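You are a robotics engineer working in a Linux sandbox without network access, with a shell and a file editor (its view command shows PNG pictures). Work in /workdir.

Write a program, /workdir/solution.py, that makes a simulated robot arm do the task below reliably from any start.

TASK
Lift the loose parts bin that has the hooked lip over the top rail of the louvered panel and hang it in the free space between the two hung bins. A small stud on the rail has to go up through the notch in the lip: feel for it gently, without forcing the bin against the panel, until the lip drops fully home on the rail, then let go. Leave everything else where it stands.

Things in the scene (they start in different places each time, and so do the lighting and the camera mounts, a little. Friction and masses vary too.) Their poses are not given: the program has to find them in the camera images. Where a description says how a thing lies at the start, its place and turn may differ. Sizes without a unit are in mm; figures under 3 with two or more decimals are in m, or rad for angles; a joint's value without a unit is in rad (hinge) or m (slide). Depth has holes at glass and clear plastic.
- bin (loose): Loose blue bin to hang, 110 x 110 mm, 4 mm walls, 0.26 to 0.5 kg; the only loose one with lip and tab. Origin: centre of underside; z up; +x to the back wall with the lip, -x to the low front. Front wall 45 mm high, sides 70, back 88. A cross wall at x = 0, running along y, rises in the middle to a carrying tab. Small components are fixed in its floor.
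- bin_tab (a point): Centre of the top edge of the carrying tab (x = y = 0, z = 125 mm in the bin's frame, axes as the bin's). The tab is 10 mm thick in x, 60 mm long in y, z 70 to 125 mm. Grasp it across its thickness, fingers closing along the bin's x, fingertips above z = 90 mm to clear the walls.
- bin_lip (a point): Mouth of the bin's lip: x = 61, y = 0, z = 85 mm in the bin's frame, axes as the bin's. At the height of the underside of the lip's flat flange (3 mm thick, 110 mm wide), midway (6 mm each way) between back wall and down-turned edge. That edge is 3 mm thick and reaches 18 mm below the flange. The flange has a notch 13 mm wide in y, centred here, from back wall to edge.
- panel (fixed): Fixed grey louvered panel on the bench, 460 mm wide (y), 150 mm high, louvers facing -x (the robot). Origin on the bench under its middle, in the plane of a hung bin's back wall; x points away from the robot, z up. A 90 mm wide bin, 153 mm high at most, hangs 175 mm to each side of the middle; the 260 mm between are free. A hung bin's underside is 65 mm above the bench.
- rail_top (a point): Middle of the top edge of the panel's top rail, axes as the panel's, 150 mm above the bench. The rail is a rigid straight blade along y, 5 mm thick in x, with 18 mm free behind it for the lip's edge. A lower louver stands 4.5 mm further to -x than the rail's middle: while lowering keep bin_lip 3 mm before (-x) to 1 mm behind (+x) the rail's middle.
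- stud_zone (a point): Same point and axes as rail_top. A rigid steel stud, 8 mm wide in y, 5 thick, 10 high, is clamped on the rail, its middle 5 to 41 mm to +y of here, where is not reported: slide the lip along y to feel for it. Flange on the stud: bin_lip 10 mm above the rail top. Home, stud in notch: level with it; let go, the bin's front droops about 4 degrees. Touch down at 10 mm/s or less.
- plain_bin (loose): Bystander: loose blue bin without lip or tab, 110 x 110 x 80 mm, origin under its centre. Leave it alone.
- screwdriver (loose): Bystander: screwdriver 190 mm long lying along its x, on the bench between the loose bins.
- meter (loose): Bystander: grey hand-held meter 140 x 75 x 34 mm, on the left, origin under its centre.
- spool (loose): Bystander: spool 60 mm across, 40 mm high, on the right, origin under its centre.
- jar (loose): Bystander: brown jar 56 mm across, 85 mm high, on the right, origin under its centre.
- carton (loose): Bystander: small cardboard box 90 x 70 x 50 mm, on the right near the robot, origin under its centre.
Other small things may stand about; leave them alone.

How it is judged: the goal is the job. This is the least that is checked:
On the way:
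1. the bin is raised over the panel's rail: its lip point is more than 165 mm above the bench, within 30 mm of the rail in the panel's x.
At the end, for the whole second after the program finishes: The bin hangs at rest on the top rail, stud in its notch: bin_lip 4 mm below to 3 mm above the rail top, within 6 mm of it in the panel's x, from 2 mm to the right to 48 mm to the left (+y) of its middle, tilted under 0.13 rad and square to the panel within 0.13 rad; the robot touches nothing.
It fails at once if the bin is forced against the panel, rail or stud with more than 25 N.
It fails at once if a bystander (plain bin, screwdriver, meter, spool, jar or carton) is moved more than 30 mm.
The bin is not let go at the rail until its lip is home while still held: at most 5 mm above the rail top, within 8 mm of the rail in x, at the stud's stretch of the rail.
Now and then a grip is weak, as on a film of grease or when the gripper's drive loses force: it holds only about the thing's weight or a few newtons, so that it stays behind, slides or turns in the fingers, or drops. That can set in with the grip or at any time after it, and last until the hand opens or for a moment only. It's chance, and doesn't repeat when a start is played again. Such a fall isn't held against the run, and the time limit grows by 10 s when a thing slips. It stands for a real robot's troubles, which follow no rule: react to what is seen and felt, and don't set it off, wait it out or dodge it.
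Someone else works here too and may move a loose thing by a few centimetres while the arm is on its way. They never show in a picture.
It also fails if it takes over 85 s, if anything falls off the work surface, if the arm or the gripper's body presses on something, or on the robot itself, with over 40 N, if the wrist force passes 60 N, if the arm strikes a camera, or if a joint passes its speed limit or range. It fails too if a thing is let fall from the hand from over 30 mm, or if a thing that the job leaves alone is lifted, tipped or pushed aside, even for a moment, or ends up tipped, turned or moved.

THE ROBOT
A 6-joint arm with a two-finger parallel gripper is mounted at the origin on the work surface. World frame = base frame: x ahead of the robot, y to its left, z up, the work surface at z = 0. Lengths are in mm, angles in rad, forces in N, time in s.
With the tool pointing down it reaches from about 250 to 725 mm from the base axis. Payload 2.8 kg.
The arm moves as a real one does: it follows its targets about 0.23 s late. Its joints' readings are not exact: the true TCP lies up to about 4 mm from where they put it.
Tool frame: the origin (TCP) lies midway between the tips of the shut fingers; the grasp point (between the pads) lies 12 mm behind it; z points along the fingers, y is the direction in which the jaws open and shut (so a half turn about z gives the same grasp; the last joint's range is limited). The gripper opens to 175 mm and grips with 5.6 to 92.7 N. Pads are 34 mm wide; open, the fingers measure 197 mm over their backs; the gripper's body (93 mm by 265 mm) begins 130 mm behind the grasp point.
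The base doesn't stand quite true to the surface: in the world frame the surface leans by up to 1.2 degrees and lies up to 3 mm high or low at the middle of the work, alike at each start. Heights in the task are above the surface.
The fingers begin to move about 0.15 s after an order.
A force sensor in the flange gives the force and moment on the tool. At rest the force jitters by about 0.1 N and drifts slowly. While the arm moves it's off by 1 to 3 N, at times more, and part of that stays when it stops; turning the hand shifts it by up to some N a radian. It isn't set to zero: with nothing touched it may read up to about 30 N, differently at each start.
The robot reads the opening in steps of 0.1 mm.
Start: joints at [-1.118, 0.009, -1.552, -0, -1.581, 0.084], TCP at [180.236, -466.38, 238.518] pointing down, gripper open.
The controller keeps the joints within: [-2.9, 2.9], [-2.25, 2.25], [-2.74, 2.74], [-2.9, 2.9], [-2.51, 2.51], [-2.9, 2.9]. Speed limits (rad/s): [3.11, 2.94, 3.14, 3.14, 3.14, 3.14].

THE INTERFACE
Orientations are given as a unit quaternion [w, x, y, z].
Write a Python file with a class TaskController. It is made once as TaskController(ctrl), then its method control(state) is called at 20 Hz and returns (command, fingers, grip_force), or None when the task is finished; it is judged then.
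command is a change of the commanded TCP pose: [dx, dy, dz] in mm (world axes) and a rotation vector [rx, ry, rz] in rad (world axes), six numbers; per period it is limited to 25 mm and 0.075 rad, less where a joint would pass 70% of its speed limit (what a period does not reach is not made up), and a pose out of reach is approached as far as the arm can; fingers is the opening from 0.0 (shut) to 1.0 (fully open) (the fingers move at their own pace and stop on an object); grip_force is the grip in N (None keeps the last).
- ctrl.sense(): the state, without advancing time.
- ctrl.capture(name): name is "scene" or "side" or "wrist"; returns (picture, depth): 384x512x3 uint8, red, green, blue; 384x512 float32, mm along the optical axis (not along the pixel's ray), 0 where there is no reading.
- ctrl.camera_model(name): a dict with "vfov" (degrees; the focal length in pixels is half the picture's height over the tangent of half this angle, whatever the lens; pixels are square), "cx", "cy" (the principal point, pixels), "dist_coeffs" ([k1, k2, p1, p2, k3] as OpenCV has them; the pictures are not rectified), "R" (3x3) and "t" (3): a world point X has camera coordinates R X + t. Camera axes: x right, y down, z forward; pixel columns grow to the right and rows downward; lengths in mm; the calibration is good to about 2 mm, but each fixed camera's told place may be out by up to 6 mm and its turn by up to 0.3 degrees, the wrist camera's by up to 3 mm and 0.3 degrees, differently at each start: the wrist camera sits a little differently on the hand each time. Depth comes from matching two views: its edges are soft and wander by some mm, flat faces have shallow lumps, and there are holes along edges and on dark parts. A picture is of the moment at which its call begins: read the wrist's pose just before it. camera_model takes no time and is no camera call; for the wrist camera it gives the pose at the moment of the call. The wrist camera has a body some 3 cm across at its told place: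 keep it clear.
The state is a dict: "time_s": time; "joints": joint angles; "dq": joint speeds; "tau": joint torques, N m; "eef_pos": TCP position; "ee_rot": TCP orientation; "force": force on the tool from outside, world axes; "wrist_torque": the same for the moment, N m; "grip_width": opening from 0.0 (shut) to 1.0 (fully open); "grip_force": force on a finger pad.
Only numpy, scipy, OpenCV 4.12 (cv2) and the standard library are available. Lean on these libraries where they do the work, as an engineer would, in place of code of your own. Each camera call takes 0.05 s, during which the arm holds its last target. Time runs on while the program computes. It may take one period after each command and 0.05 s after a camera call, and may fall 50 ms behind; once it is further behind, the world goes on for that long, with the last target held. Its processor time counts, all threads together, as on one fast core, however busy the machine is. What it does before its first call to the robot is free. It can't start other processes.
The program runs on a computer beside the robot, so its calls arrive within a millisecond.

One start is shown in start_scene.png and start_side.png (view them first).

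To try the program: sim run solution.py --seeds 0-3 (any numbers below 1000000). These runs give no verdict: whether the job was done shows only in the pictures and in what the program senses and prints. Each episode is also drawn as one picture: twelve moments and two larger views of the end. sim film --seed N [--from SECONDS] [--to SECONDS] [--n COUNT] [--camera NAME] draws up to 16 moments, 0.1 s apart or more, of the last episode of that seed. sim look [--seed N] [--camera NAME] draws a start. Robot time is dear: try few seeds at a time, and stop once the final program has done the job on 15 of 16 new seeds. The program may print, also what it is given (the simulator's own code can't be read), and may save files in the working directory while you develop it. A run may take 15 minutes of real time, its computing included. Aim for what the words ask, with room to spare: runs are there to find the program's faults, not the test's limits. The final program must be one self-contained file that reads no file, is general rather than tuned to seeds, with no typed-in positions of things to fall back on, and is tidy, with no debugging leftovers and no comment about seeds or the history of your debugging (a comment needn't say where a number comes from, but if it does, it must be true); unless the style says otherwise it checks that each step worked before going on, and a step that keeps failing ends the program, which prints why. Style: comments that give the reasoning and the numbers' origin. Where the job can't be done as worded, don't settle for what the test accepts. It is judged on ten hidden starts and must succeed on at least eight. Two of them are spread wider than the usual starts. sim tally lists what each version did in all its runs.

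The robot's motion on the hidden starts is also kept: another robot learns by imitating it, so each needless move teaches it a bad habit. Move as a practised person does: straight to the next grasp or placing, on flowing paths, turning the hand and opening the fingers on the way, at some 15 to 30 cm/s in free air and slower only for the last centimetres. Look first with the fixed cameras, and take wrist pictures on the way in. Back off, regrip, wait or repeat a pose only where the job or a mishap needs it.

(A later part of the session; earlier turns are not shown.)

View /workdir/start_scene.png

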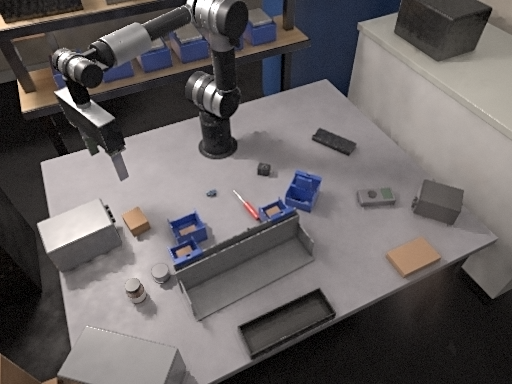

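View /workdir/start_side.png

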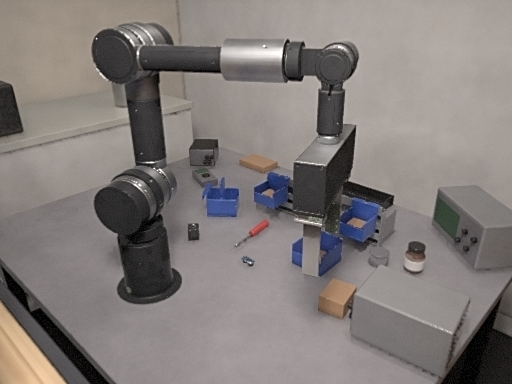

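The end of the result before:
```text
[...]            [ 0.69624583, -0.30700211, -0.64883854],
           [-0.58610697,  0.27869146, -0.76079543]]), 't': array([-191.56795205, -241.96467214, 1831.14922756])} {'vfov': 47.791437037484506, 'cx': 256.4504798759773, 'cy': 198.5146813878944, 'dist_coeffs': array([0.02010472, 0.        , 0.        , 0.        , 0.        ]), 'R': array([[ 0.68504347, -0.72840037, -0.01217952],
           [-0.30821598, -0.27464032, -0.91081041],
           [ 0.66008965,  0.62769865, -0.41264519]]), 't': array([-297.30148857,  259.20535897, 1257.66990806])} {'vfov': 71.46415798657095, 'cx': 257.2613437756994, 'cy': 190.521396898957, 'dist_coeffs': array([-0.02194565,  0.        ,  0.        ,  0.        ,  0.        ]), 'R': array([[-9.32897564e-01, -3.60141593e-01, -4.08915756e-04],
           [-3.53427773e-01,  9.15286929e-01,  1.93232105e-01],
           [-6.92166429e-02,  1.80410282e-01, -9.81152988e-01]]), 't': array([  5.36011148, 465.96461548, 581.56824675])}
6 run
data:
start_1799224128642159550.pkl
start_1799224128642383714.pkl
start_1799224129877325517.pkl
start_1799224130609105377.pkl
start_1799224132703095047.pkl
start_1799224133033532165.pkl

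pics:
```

```bash
cd /workdir; cat > dev/lib.py <<'E'
import numpy as np, cv2, pickle, glob
def cloud(m, depth):
    f=192/np.tan(np.radians(m['vfov'])/2)
    K=np.array([[f,0,m['cx']],[0,f,m['cy']],[0,0,1]])
    u,v=np.meshgrid(np.arange(512.),np.arange(384.))
    n=cv2.undistortPoints(np.stack([u,v],-1).reshape(-1,1,2),K,m['dist_coeffs']).reshape(384,512,2)
    P=np.dstack([n*depth[...,None],depth])
    return (P-m['t'])@m['R']
def top(P,rgb,ok,x0=150,x1=900,y0=-450,y1=450,s=1.,r=1):
    H,W=int((x1-x0)*s),int((y1-y0)*s)
    im=np.zeros((H,W,3),np.uint8); hz=np.zeros((H,W,3),np.uint8)
    p=P[ok];c=rgb[ok];o=np.argsort(p[:,2]);p=p[o];c=c[o]
    col=cv2.applyColorMap(np.clip(p[:,2]*255/170,0,255).astype(np.uint8)[:,None],cv2.COLORMAP_TURBO)[:,0]
    for q,k,h in zip(p,c,col):
        if q[2]>200: continue
        a=(int((y1-q[1])*s),int((x1-q[0])*s))
        cv2.circle(im,a,r,tuple(int(x) for x in k[::-1]),-1);cv2.circle(hz,a,r,tuple(int(x) for x in h),-1)
    return np.hstack([im,hz])
E
cat > dev/v1.py <<'E'
from lib import *
fs=sorted(glob.glob('/workdir/data/start*'))
rows=[]
for f in fs:
    d=pickle.load(open(f,'rb'))
    rows.append(np.hstack([d[n][1][...,::-1] for n in('scene','side','wrist')]))
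    for n in ('scene','side'):
        m=d[n][0];print(n,-m['R'].T@m['t'])
cv2.imwrite('/workdir/pics/a.png',np.vstack(rows[:3]));cv2.imwrite('/workdir/pics/b.png',np.vstack(rows[3:]))
d=pickle.load(open(fs[0],'rb'))
cv2.imwrite('/workdir/pics/c.png',np.vstack([top(cloud(d[n][0],d[n][2]),d[n][1],d[n][2]>0) for n in('scene','side')]))
from scipy.spatial.transform import Rotation as Ro
m=d['wrist'][0];st=d['state'];R=Ro.from_quat(st['ee_rot'],scalar_first=True).as_matrix()
print(R,R.T@(-m['R'].T@m['t']-st['eef_pos']),R.T@m['R'].T)
E
cd dev; python3 v1.py
```

View /workdir/pics/a.png

View /workdir/pics/b.png

View /workdir/pics/c.png

```text
scene [1333.28414858 -407.35744702 1240.15520477]
side [-549.406863   -922.06059833  732.16847973]
scene [1314.58022526 -398.01161379 1252.81627663]
side [-528.94658615 -945.91736945  731.86278199]
scene [1317.8873059  -419.61084181 1214.58674918]
side [-529.57273653 -931.51883258  746.20447401]
scene [1334.07784491 -391.92304214 1238.81609105]
side [-533.59058857 -927.48241203  767.88990248]
scene [1321.1003565  -410.28450793 1238.83539948]
side [-546.6192103  -934.80397623  751.43739315]
scene [1330.86134184 -382.27667879 1239.6415774 ]
side [-514.13684306 -958.59071711  761.08686361]
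[[ 3.60508105e-01 -9.32756071e-01 -1.35891617e-04]
 [-9.32755911e-01 -3.60508123e-01  5.50721155e-04]
 [-5.62678533e-04 -7.17857303e-05 -9.99999839e-01]] [  69.50160909   -4.92374033 -242.38793127] [[-3.92702832e-04 -9.81261598e-01 -1.92679844e-01]
 [ 9.99999866e-01 -3.20343458e-04 -4.06695609e-04]
 [ 3.37351055e-04 -1.92679978e-01  9.81261592e-01]]
```

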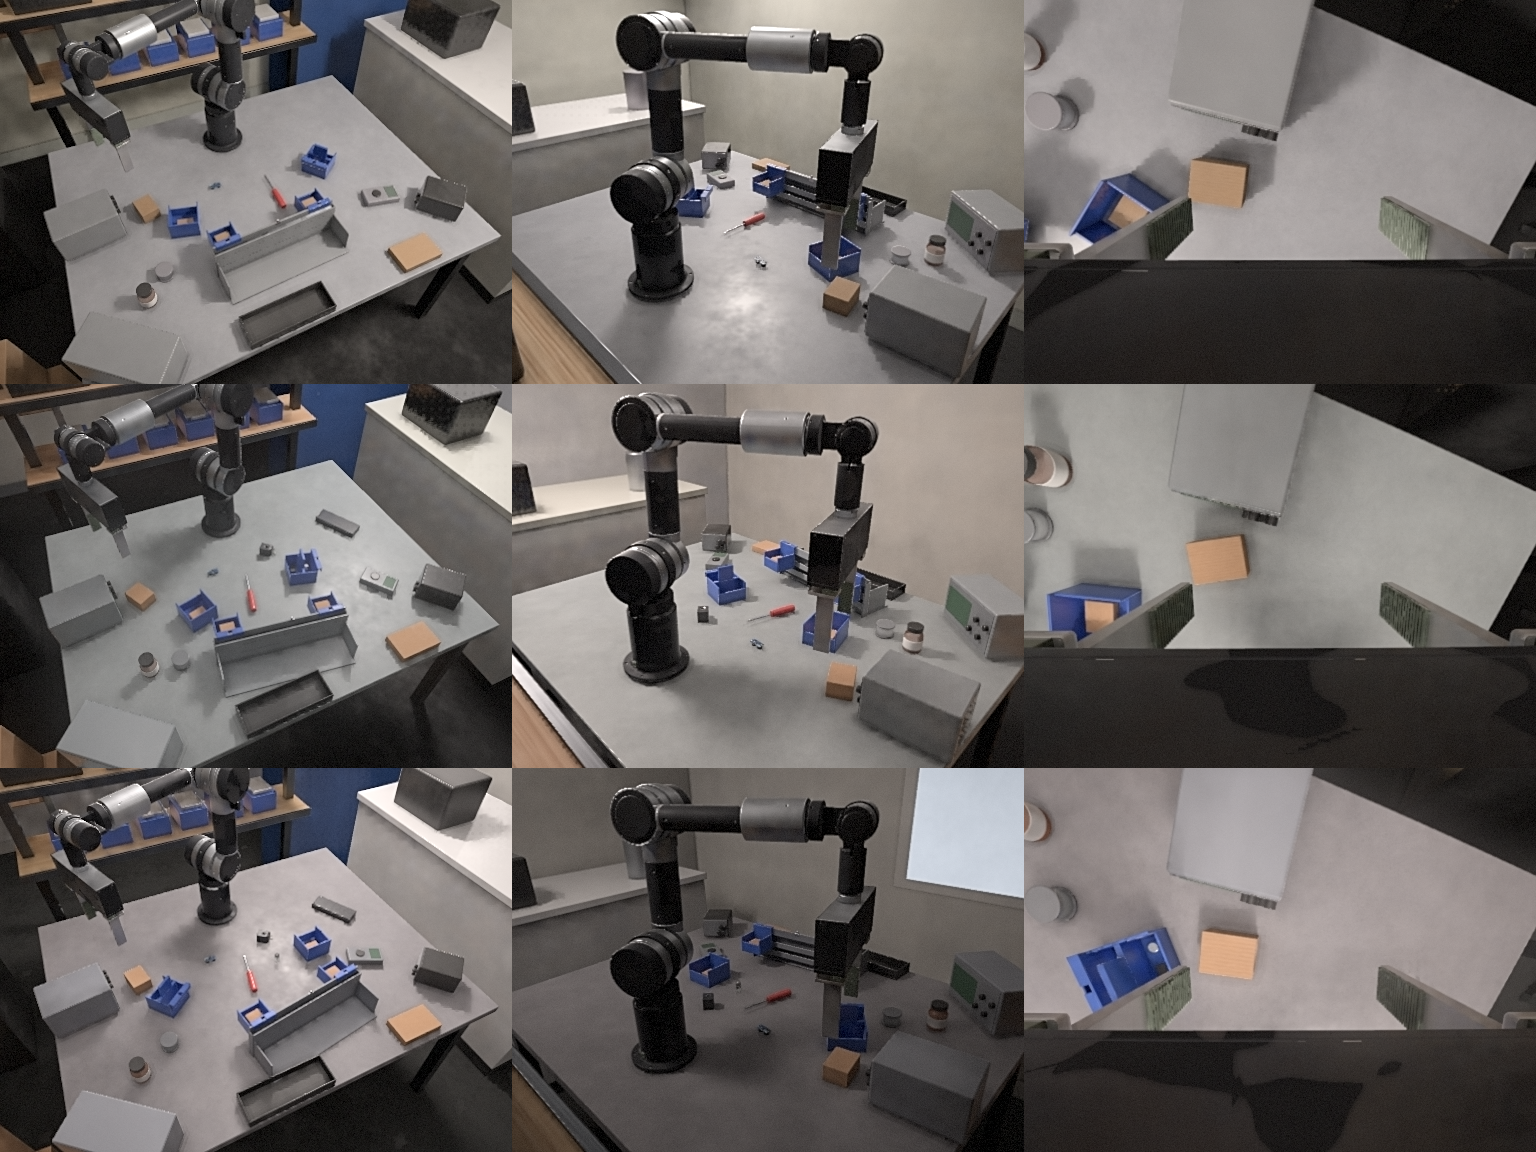

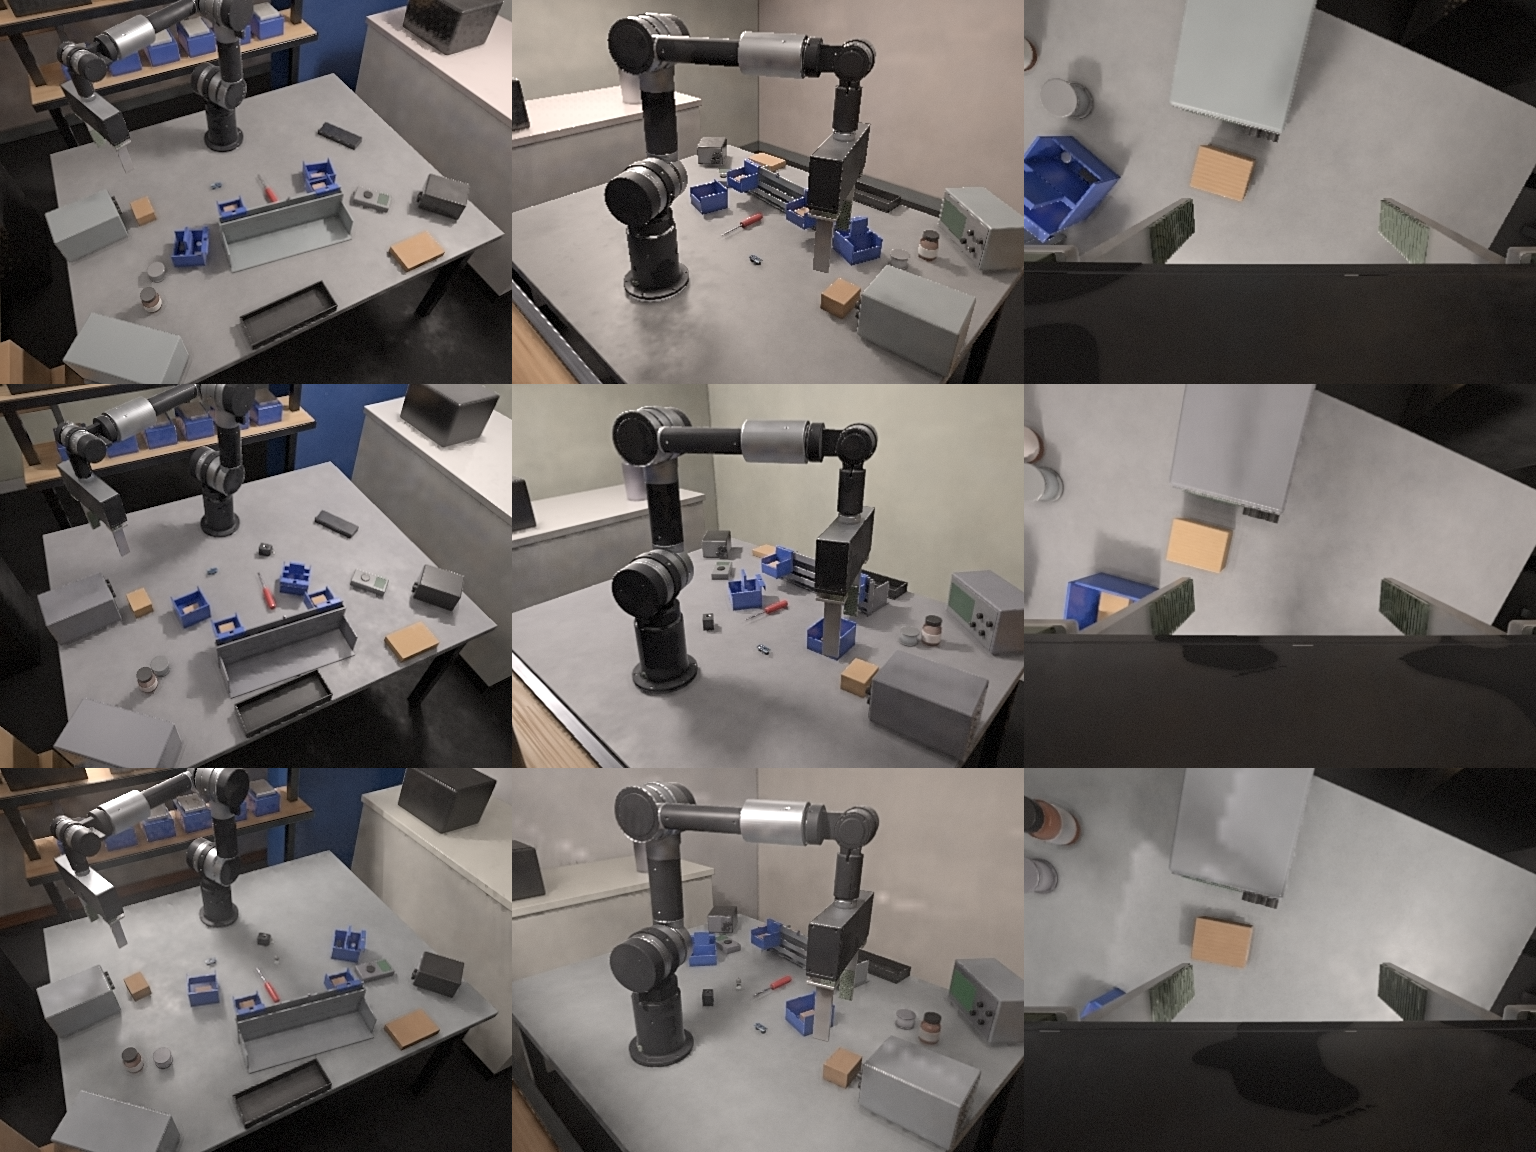

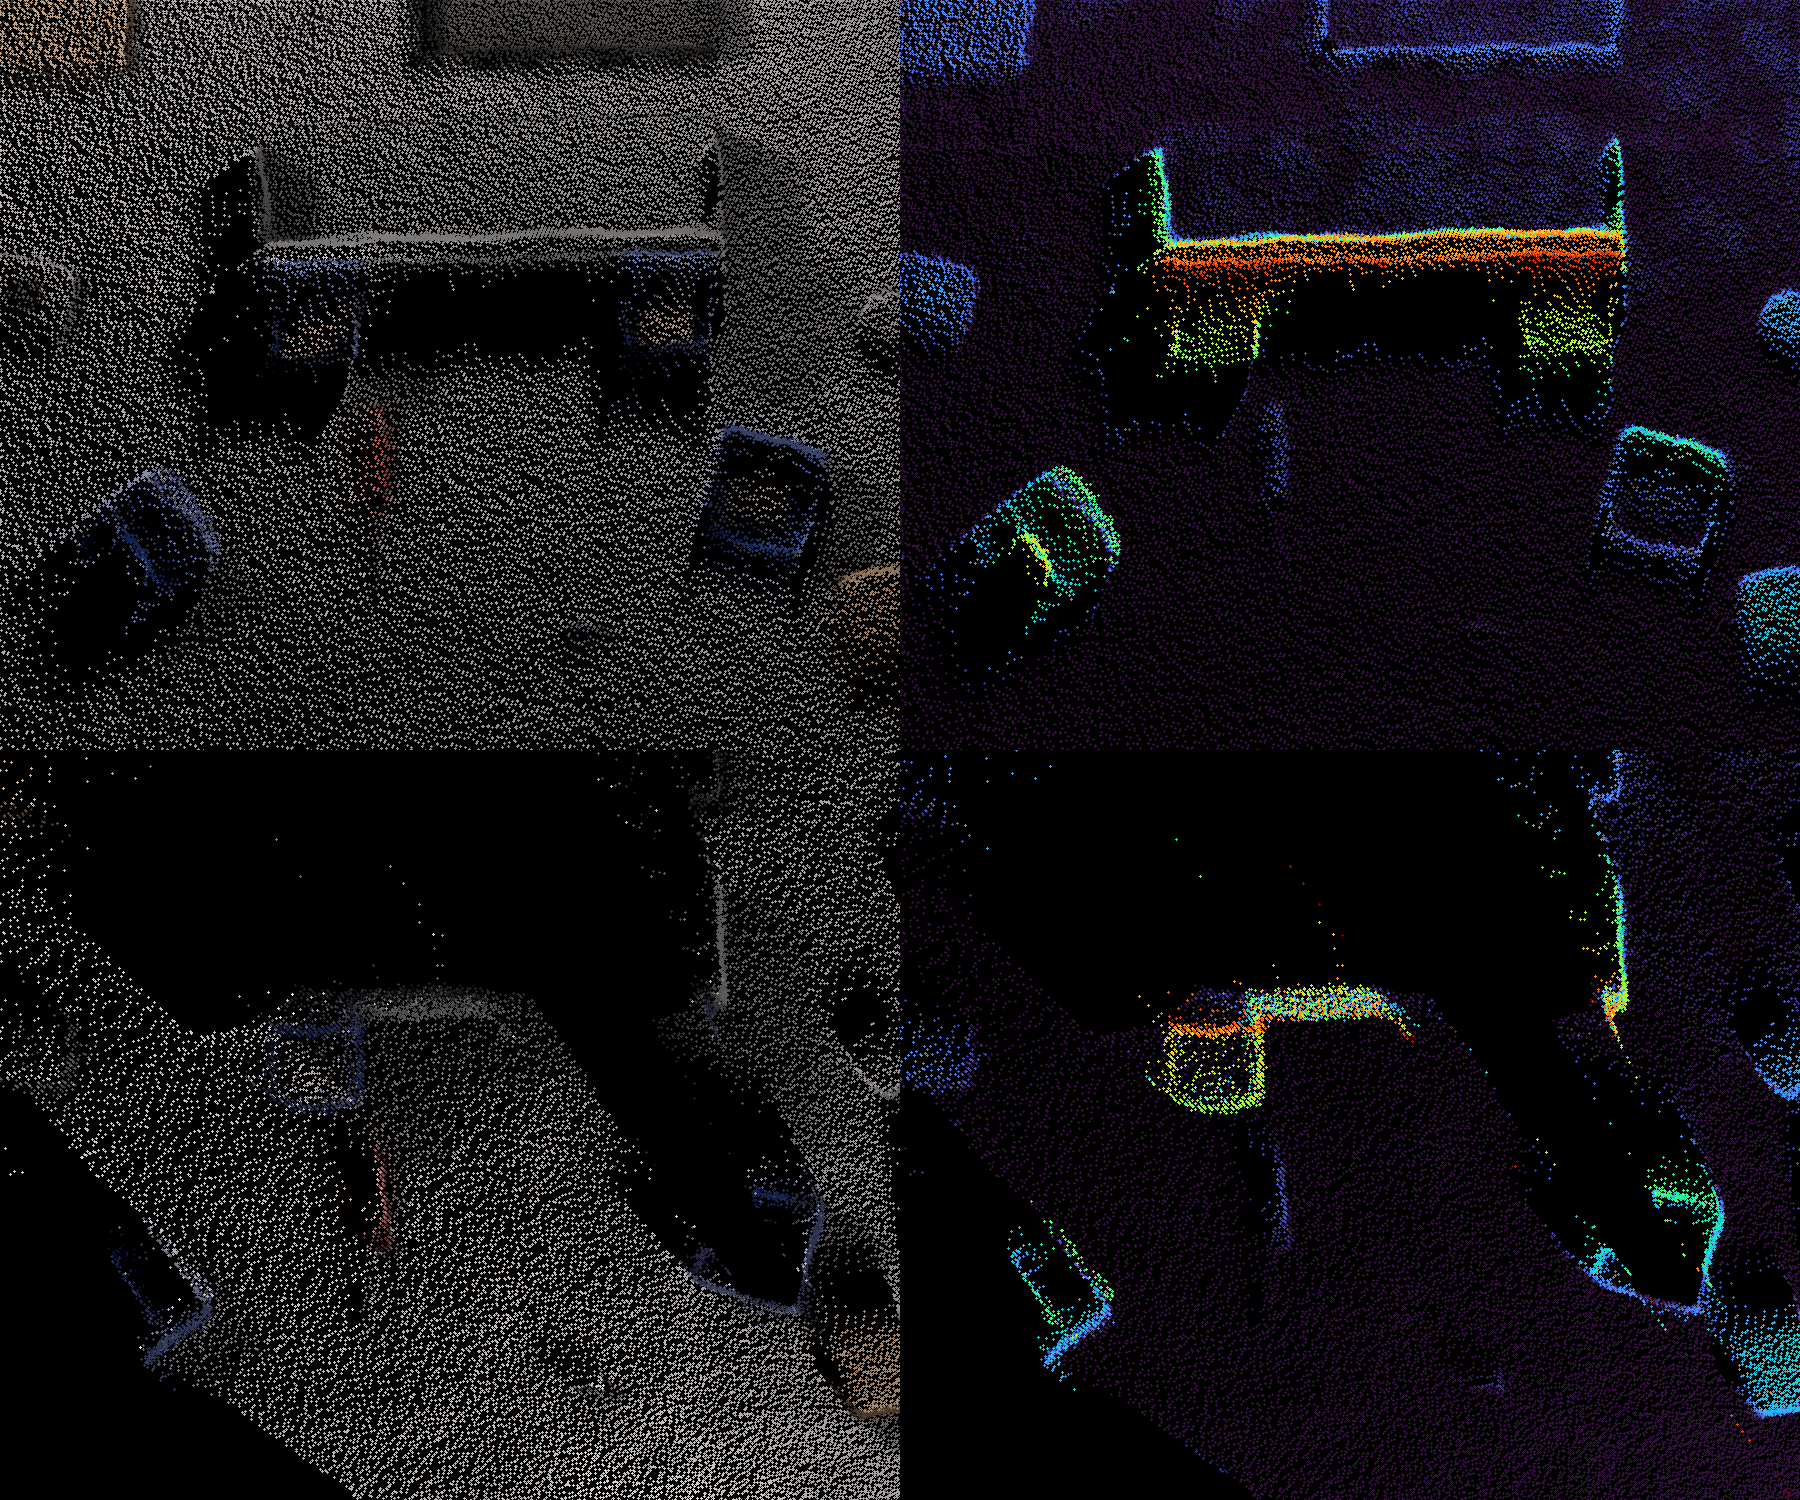

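```bash
cd /workdir/dev; cat > v2.py <<'E'
from lib import *
fs=sorted(glob.glob('/workdir/data/start*'))
ims=[];tops=[]
for f in fs:
    d=pickle.load(open(f,'rb'))
    print(d['state']['force'])
    ims.append(cv2.resize(d['scene'][1][130:300,130:400,::-1],None,fx=3,fy=3,interpolation=cv2.INTER_CUBIC))
    for n in ('scene','side','wrist'):
        P=cloud(d[n][0],d[n][2]); ok=(d[n][2]>0)&(P[...,0]>100)&(P[...,0]<800)&(abs(P[...,1])<500)&(abs(P[...,2])<25)
        p=P[ok];A=np.c_[p[:,0]-450,p[:,1],np.ones(len(p))];k=np.ones(len(p),bool)
        for t in (10,6,4,3,3):
            c=np.linalg.lstsq(A[k],p[k,2],rcond=None)[0];r=p[:,2]-A@c;k=abs(r)<t
        print(n,c.round(4),r[k].std().round(2))
    P=cloud(d['scene'][0],d['scene'][2]);tops.append(top(P,d['scene'][1],d['scene'][2]>0,200,800,-450,450,.6)[:,540:])
cv2.imwrite('/workdir/pics/a.png',np.vstack([np.hstack(ims[i:i+2]) for i in (0,2,4)]))
cv2.imwrite('/workdir/pics/b.png',np.vstack([np.hstack(tops[i:i+3]) for i in (0,3)]))
E
python3 v2.py
```

View /workdir/pics/a.png

View /workdir/pics/b.png

```text
[ 5.39030222 -0.02157677  0.50357579]
scene [ 0.0204 -0.0063 -5.8844] 1.68
side [ 0.0146 -0.011  -6.995 ] 1.61
wrist [ 0.0184 -0.003   2.6856] 0.95
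[  5.93540372  11.43031752 -19.14721468]
scene [ 1.00000e-02 -1.60000e-03  1.18947e+01] 1.68
side [ 0.0097 -0.004  -3.4164] 1.64
wrist [ 0.02   -0.0025  0.5805] 0.95
[  1.70837188 -10.88083332  -4.93693596]
scene [ 1.91000e-02  1.00000e-04 -1.24458e+01] 1.68
side [ 1.0400e-02 -5.4000e-03 -7.4997e+00] 1.59
wrist [ 0.0172 -0.0035  1.4707] 0.96
[ -0.44357389  -4.15944758 -16.42735826]
scene [ 1.5000e-02  1.2000e-03 -6.1678e+00] 1.68
side [ 0.0182 -0.0016  1.1191] 1.63
wrist [ 0.0148 -0.0062 -2.2051] 0.96
[  2.62497746 -13.44773985  -2.62606494]
scene [ 0.0134 -0.0064 -1.3717] 1.68
side [ 0.0159 -0.0027  2.1242] 1.63
wrist [ 0.0165 -0.0056 -0.379 ] 0.95
[-13.41535826  -1.12212178  -4.05789375]
scene [ 1.55000e-02 -3.00000e-03  1.11653e+01] 1.67
side [ 1.1100e-02 -1.9000e-03 -5.8657e+00] 1.64
wrist [ 1.6800e-02 -3.7000e-03 -4.1944e+00] 0.95
```

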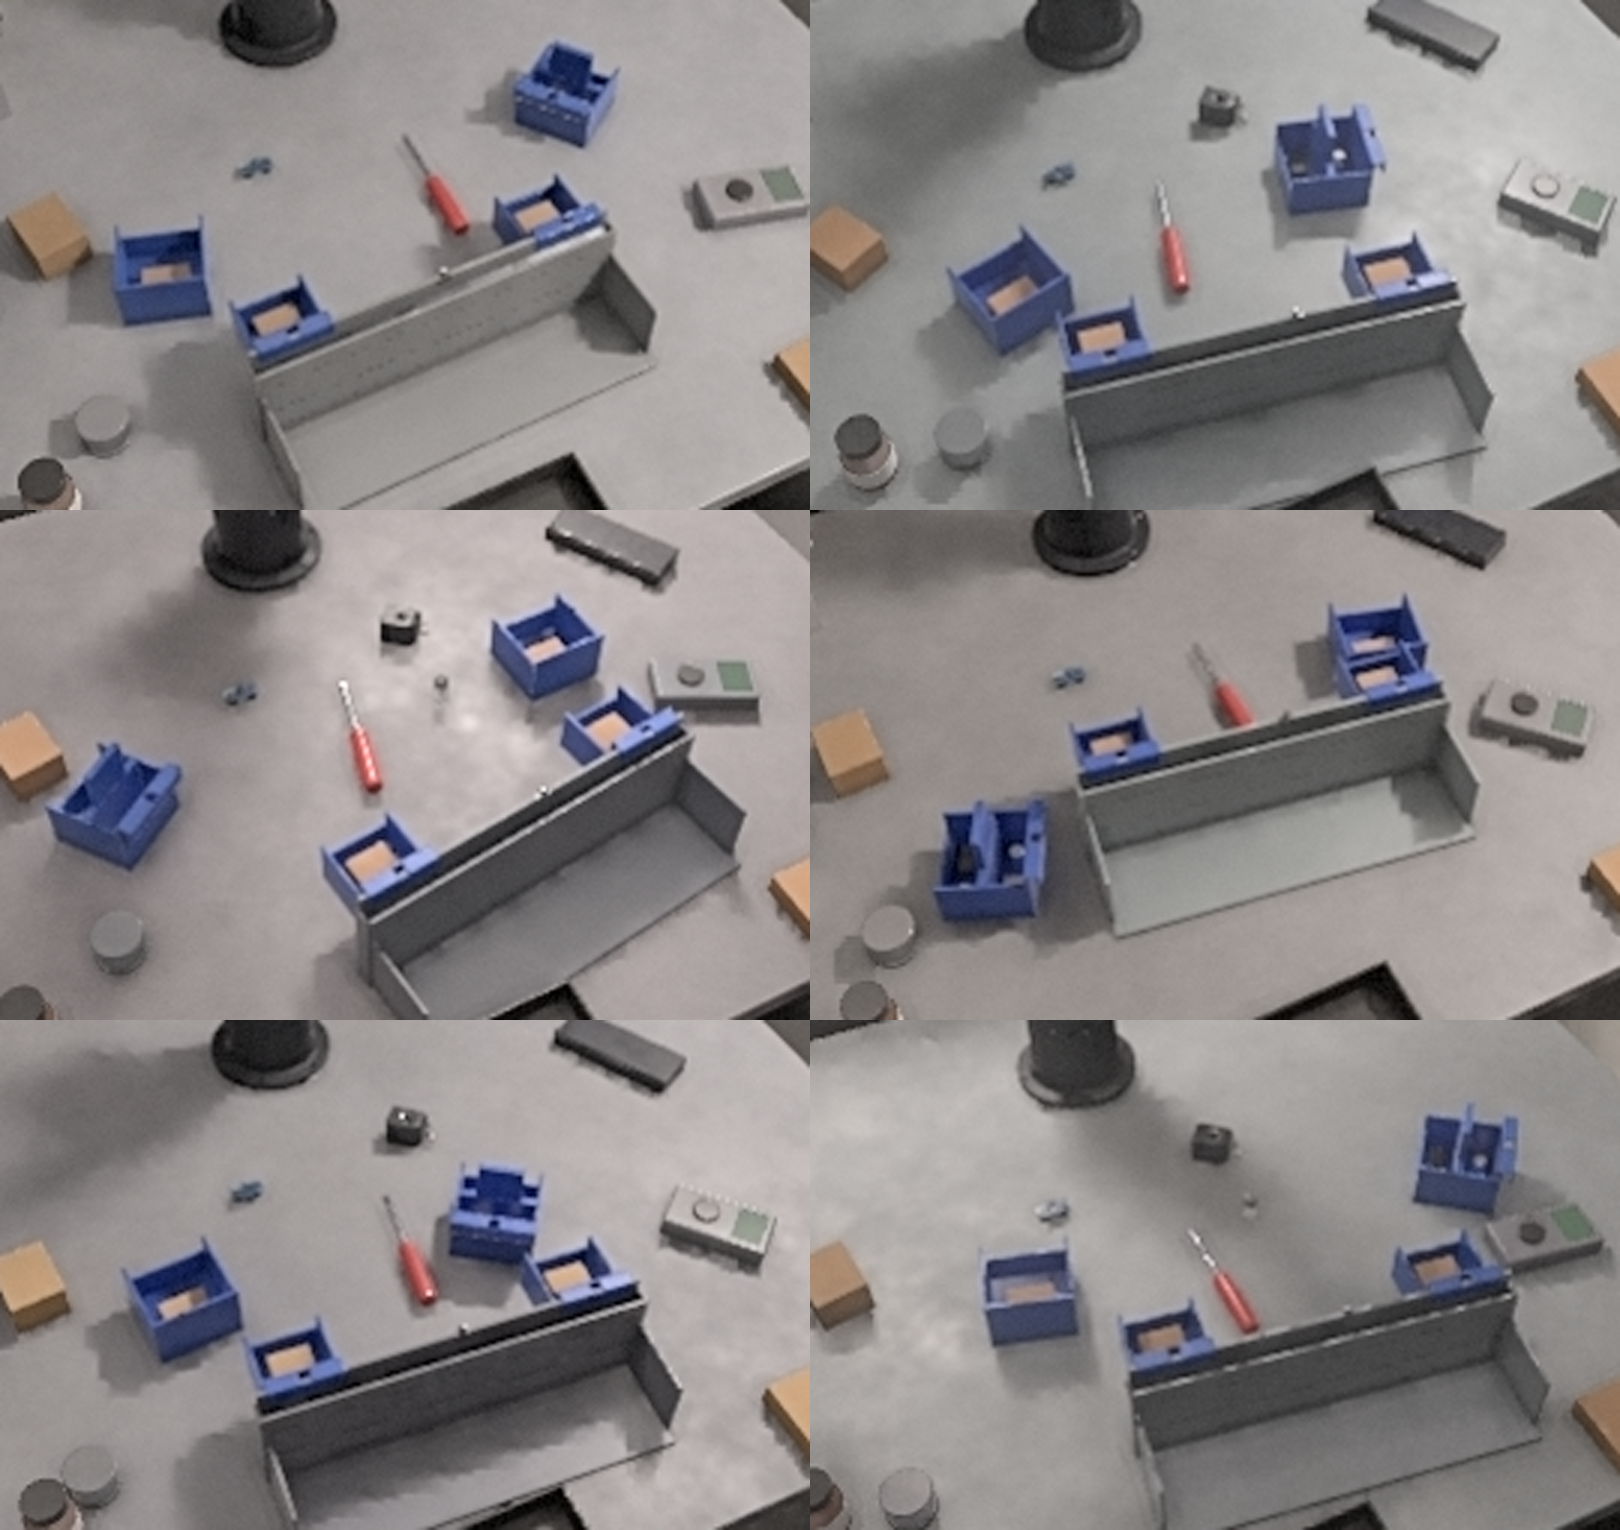

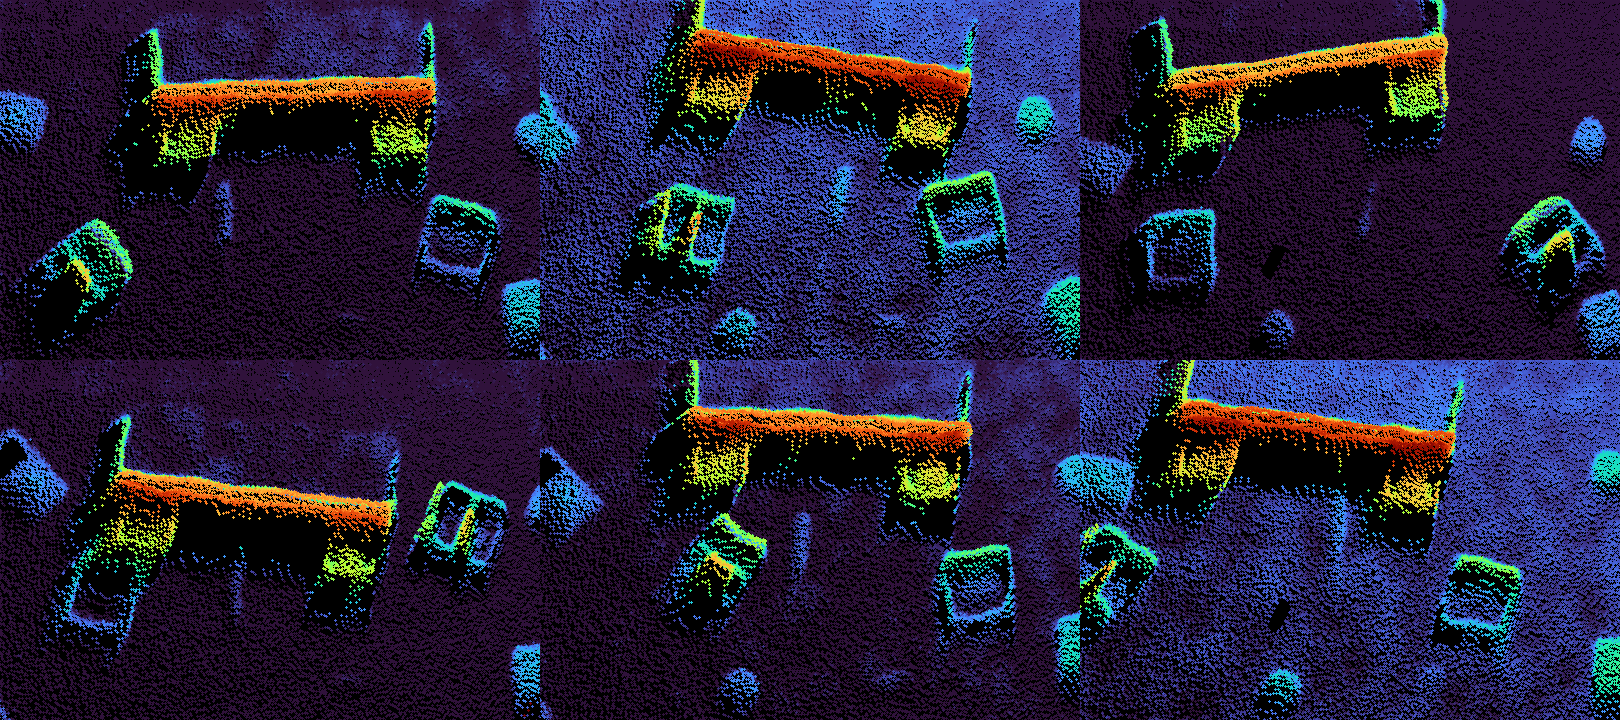

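```bash
cd /workdir/dev; cat > coarse.py <<'E'
import numpy as np, cv2, time
from scipy import ndimage
from scipy.spatial.transform import Rotation as Rot
from lib import cloud
BOXES=np.array([[-55,55,-55,55,0,4],[-55,-51,-55,55,0,45],[-55,55,-55,-51,0,70],[-55,55,51,55,0,70],[51,55,-55,55,0,88],
 [-5,5,-55,55,0,70],[-5,5,-30,30,70,125],[55,67,-55,-6.5,85,88],[55,67,6.5,55,85,88],[67,70,-55,55,67,88]],float)
g=np.stack(np.meshgrid(np.arange(-100,101,2.),np.arange(-100,101,2.),np.arange(-20,161,2.),indexing='ij'),-1)
D=np.min([np.linalg.norm(np.maximum(np.maximum(b[::2]-g,g-b[1::2]),0),axis=-1) for b in BOXES],0)
def dist(q):
    i=np.clip(np.rint((q-[-100,-100,-20])/2).astype(int),0,np.array(D.shape)-1)
    return D[i[...,0],i[...,1],i[...,2]]
def blue(rgb):
    c=rgb.astype(np.float32); return (c[...,2]-np.maximum(c[...,0],c[...,1]))/(c[...,2]+12)
def plane(P,ok):
    p=P[ok&(P[...,0]>100)&(P[...,0]<800)&(abs(P[...,1])<550)&(abs(P[...,2])<30)][::7]
    A=np.c_[p[:,0]-450,p[:,1],np.ones(len(p))];k=np.ones(len(p),bool)
    for t in (10,6,4,3,3):
        c=np.linalg.lstsq(A[k],p[k,2],rcond=None)[0];k=abs(p[:,2]-A@c)<t
    return c
def level(m,dep):
    P=cloud(m,dep);c=plane(P,dep>0);C=-m['R'].T@m['t']
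    s=C[2]/(C[2]-c[2]); P=C+(P-C)*s; c=plane(P,dep>0)
    P[...,2]-=c[0]*(P[...,0]-450)+c[1]*P[...,1]+c[2]
    return P,c
def coarse(m,rgb,dep):
    P,c=level(m,dep);b=blue(rgb)>.25
    r=np.hypot(P[...,0],P[...,1])
    ok=(dep>0)&(r>200)&(r<900)&(P[...,0]>50)&(P[...,2]<175)
    top=P[ok&(P[...,2]>125)&(abs(P[...,1])<420)&(P[...,0]>380)][:,:2]
    best=None
    for a in np.radians(np.arange(-50,50,1.)):
        x=top@[np.cos(a),np.sin(a)];h=np.convolve(np.bincount((x/4).astype(int).clip(0)),np.ones(7),'same')
        if best is None or h.max()>best[0]:best=(h.max(),a,h.argmax()*4+2)
    _,a,x0=best
    for _ in range(2):
        n=np.array([np.cos(a),np.sin(a)]);t=np.array([-n[1],n[0]])
        q=P[ok];x=q[:,:2]@n-x0;y=q[:,:2]@t
        ym=np.median(y[(abs(x)<20)&(q[:,2]>125)])
        k=(x>-5)&(x<30)&(q[:,2]>40)&(q[:,2]<115)&(abs(y-ym)<180)
        s,o=np.polyfit(y[k]-ym,x[k],1)
        ctr=n*(x0+o)+t*ym;a-=s;n=np.array([np.cos(a),np.sin(a)]);t=np.array([-n[1],n[0]]);x0=ctr@n-12
    q=P[ok&b];x=(q[:,:2]-ctr)@n;y=(q[:,:2]-ctr)@t
    hung=(x>-60)&(x<0)&(q[:,2]>115)&(abs(y)<260)
    ends=[np.percentile(y[hung&(y*s>0)],[3,97]).mean() for s in(-1,1)]
    ctr=ctr+t*np.mean(ends); y=y-np.mean(ends)
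    loose=q[~((x>-150)&(x<30)&(abs(y)<235)&(q[:,2]>50))&(q[:,2]>8)]
    res=[]
    rem=loose
    while len(rem)>100:
        p=rem[np.argsort(rem[:,2])[-8:]];c0=np.median(p[:,:2],0)
        near=np.linalg.norm(rem[:,:2]-c0,axis=1)<110
        pts=rem[near];rem=rem[~near]
        if len(pts)<100: continue
        pp=pts[::max(1,len(pts)//250)]
        c0=np.array(cv2.minAreaRect(pp[:,:2].astype(np.float32))[0])
        off=np.stack(np.meshgrid(np.arange(-24,25,6.),np.arange(-24,25,6.)),-1).reshape(-1,2)
        sc=[]
        for yw in np.radians(np.arange(-180,180,10)):
            R=Rot.from_rotvec([0,0,yw]).as_matrix()
            Q=((pp-np.r_[c0,0])@R)[None]-np.c_[off,0*off[:,0]][:,None]
            e=np.minimum(dist(Q),12).mean(1);i=e.argmin();sc.append((e[i],np.degrees(yw),c0+R[:2,:2]@off[i]))
        sc.sort(key=lambda s:s[0])
        alt=[s for s in sc if abs((s[1]-sc[0][1]+180)%360-180)>45][0]
        res.append((np.median(p[:,2]),len(pts),sc[0],alt[:2]))
    return ctr-24*n,a,ends,res,c
if __name__=='__main__':
    import glob,pickle
    for f in sorted(glob.glob('/workdir/data/start*')):
        d=pickle.load(open(f,'rb'));t=time.time();r=coarse(*d['scene']);print(time.time()-t,r[:3])
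        for x in r[3]:print('   ',x)
E
python3 coarse.py | sed 's/np.float64//g'
```

```text
0.20555758476257324 (array([642.73098289, -42.78630197]), (0.030243880277216997), [(-179.93267097227), (171.8747180822424)])
    ((118.68146504939943), 615, ((3.107042579751807), (-59.99999999999999), array([352.6914978 , 303.70572037])), ((5.575996436373484), (119.99999999999999)))
    ((73.91149516035308), 501, ((1.8964143426294822), (-20.0), array([ 412.62460327, -315.05578613])), ((2.1158048600491837), (70.0)))
0.24906635284423828 (array([683.43384235, -34.82860388]), (-0.15373069553984547), [(-147.57199703189775), (198.6919376219329)])
    ((104.81816345302391), 494, ((2.11931980863918), (80.0), array([412.16591669, 197.10943099])), ((3.109048271664208), (-110.0)))
    ((72.1211122960695), 394, ((1.4782661442476677), (100.0), array([ 441.88884089, -258.14713146])), ((1.581817431414974), (10.0)))
0.25082850456237793 (array([690.24681948,  64.29237009]), (0.14652046205810904), [(-145.27971964438535), (203.79373271536866)])
    ((121.29065582220184), 931, ((2.421186725953726), (40.0), array([ 407.36984822, -344.21980181])), ((4.102572657077389), (-140.0)))
    ((69.73816200439482), 444, ((3.4520501205733343), (-180.0), array([453.11373901, 273.3706665 ])), ((3.4855880198405034), (0.0)))
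    ((49.79329742898089), 125, ((1.536), (-180.0), array([345.2791748 , 273.24349976])), ((1.536), (0.0)))
0.2142176628112793 (array([564.22356701,  24.0523178 ]), (-0.1317328482439432), [(-173.2523985325422), (175.02773435778028)])
    ((112.33889943975473), 912, ((2.895539604579571), (70.0), array([ 532.91806295, -320.92968434])), ((3.966667811403735), (-110.0)))
    ((84.59078532173226), 117, ((3.264302091200036), (-10.0), array([420.79051725, 267.73286388])), ((4.630261808005048), (170.0)))
    ((50.206662092077295), 175, ((1.457142857142857), (-10.0), array([365.12389632, 282.96494268])), ((1.457142857142857), (170.0)))
0.21857309341430664 (array([684.27822892, -31.88298463]), (-0.056561446590518275), [(-189.17418026861202), (159.84911173002277)])
    ((116.84310076171005), 680, ((2.680758645498603), (-40.0), array([469.70447346, 146.12196246])), ((5.017064593882742), (150.0)))
    ((74.18596581333132), 555, ((2.0417349829749734), (10.0), array([ 431.50065982, -283.01520028])), ((2.1806680277409596), (100.0)))
0.16904187202453613 (array([672.31302528,  61.58834374]), (-0.1290565223252568), [(-169.10880516931402), (185.77919948001664)])
    ((106.982056334856), 541, ((3.197862894052952), (50.0), array([447.25985509, 409.99107749])), ((3.7633638719238207), (-130.0)))
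    ((69.44566306846922), 130, ((1.2864312921346137), (80.0), array([ 402.90316772, -216.53430176])), ((1.2963976778345137), (-100.0)))
```

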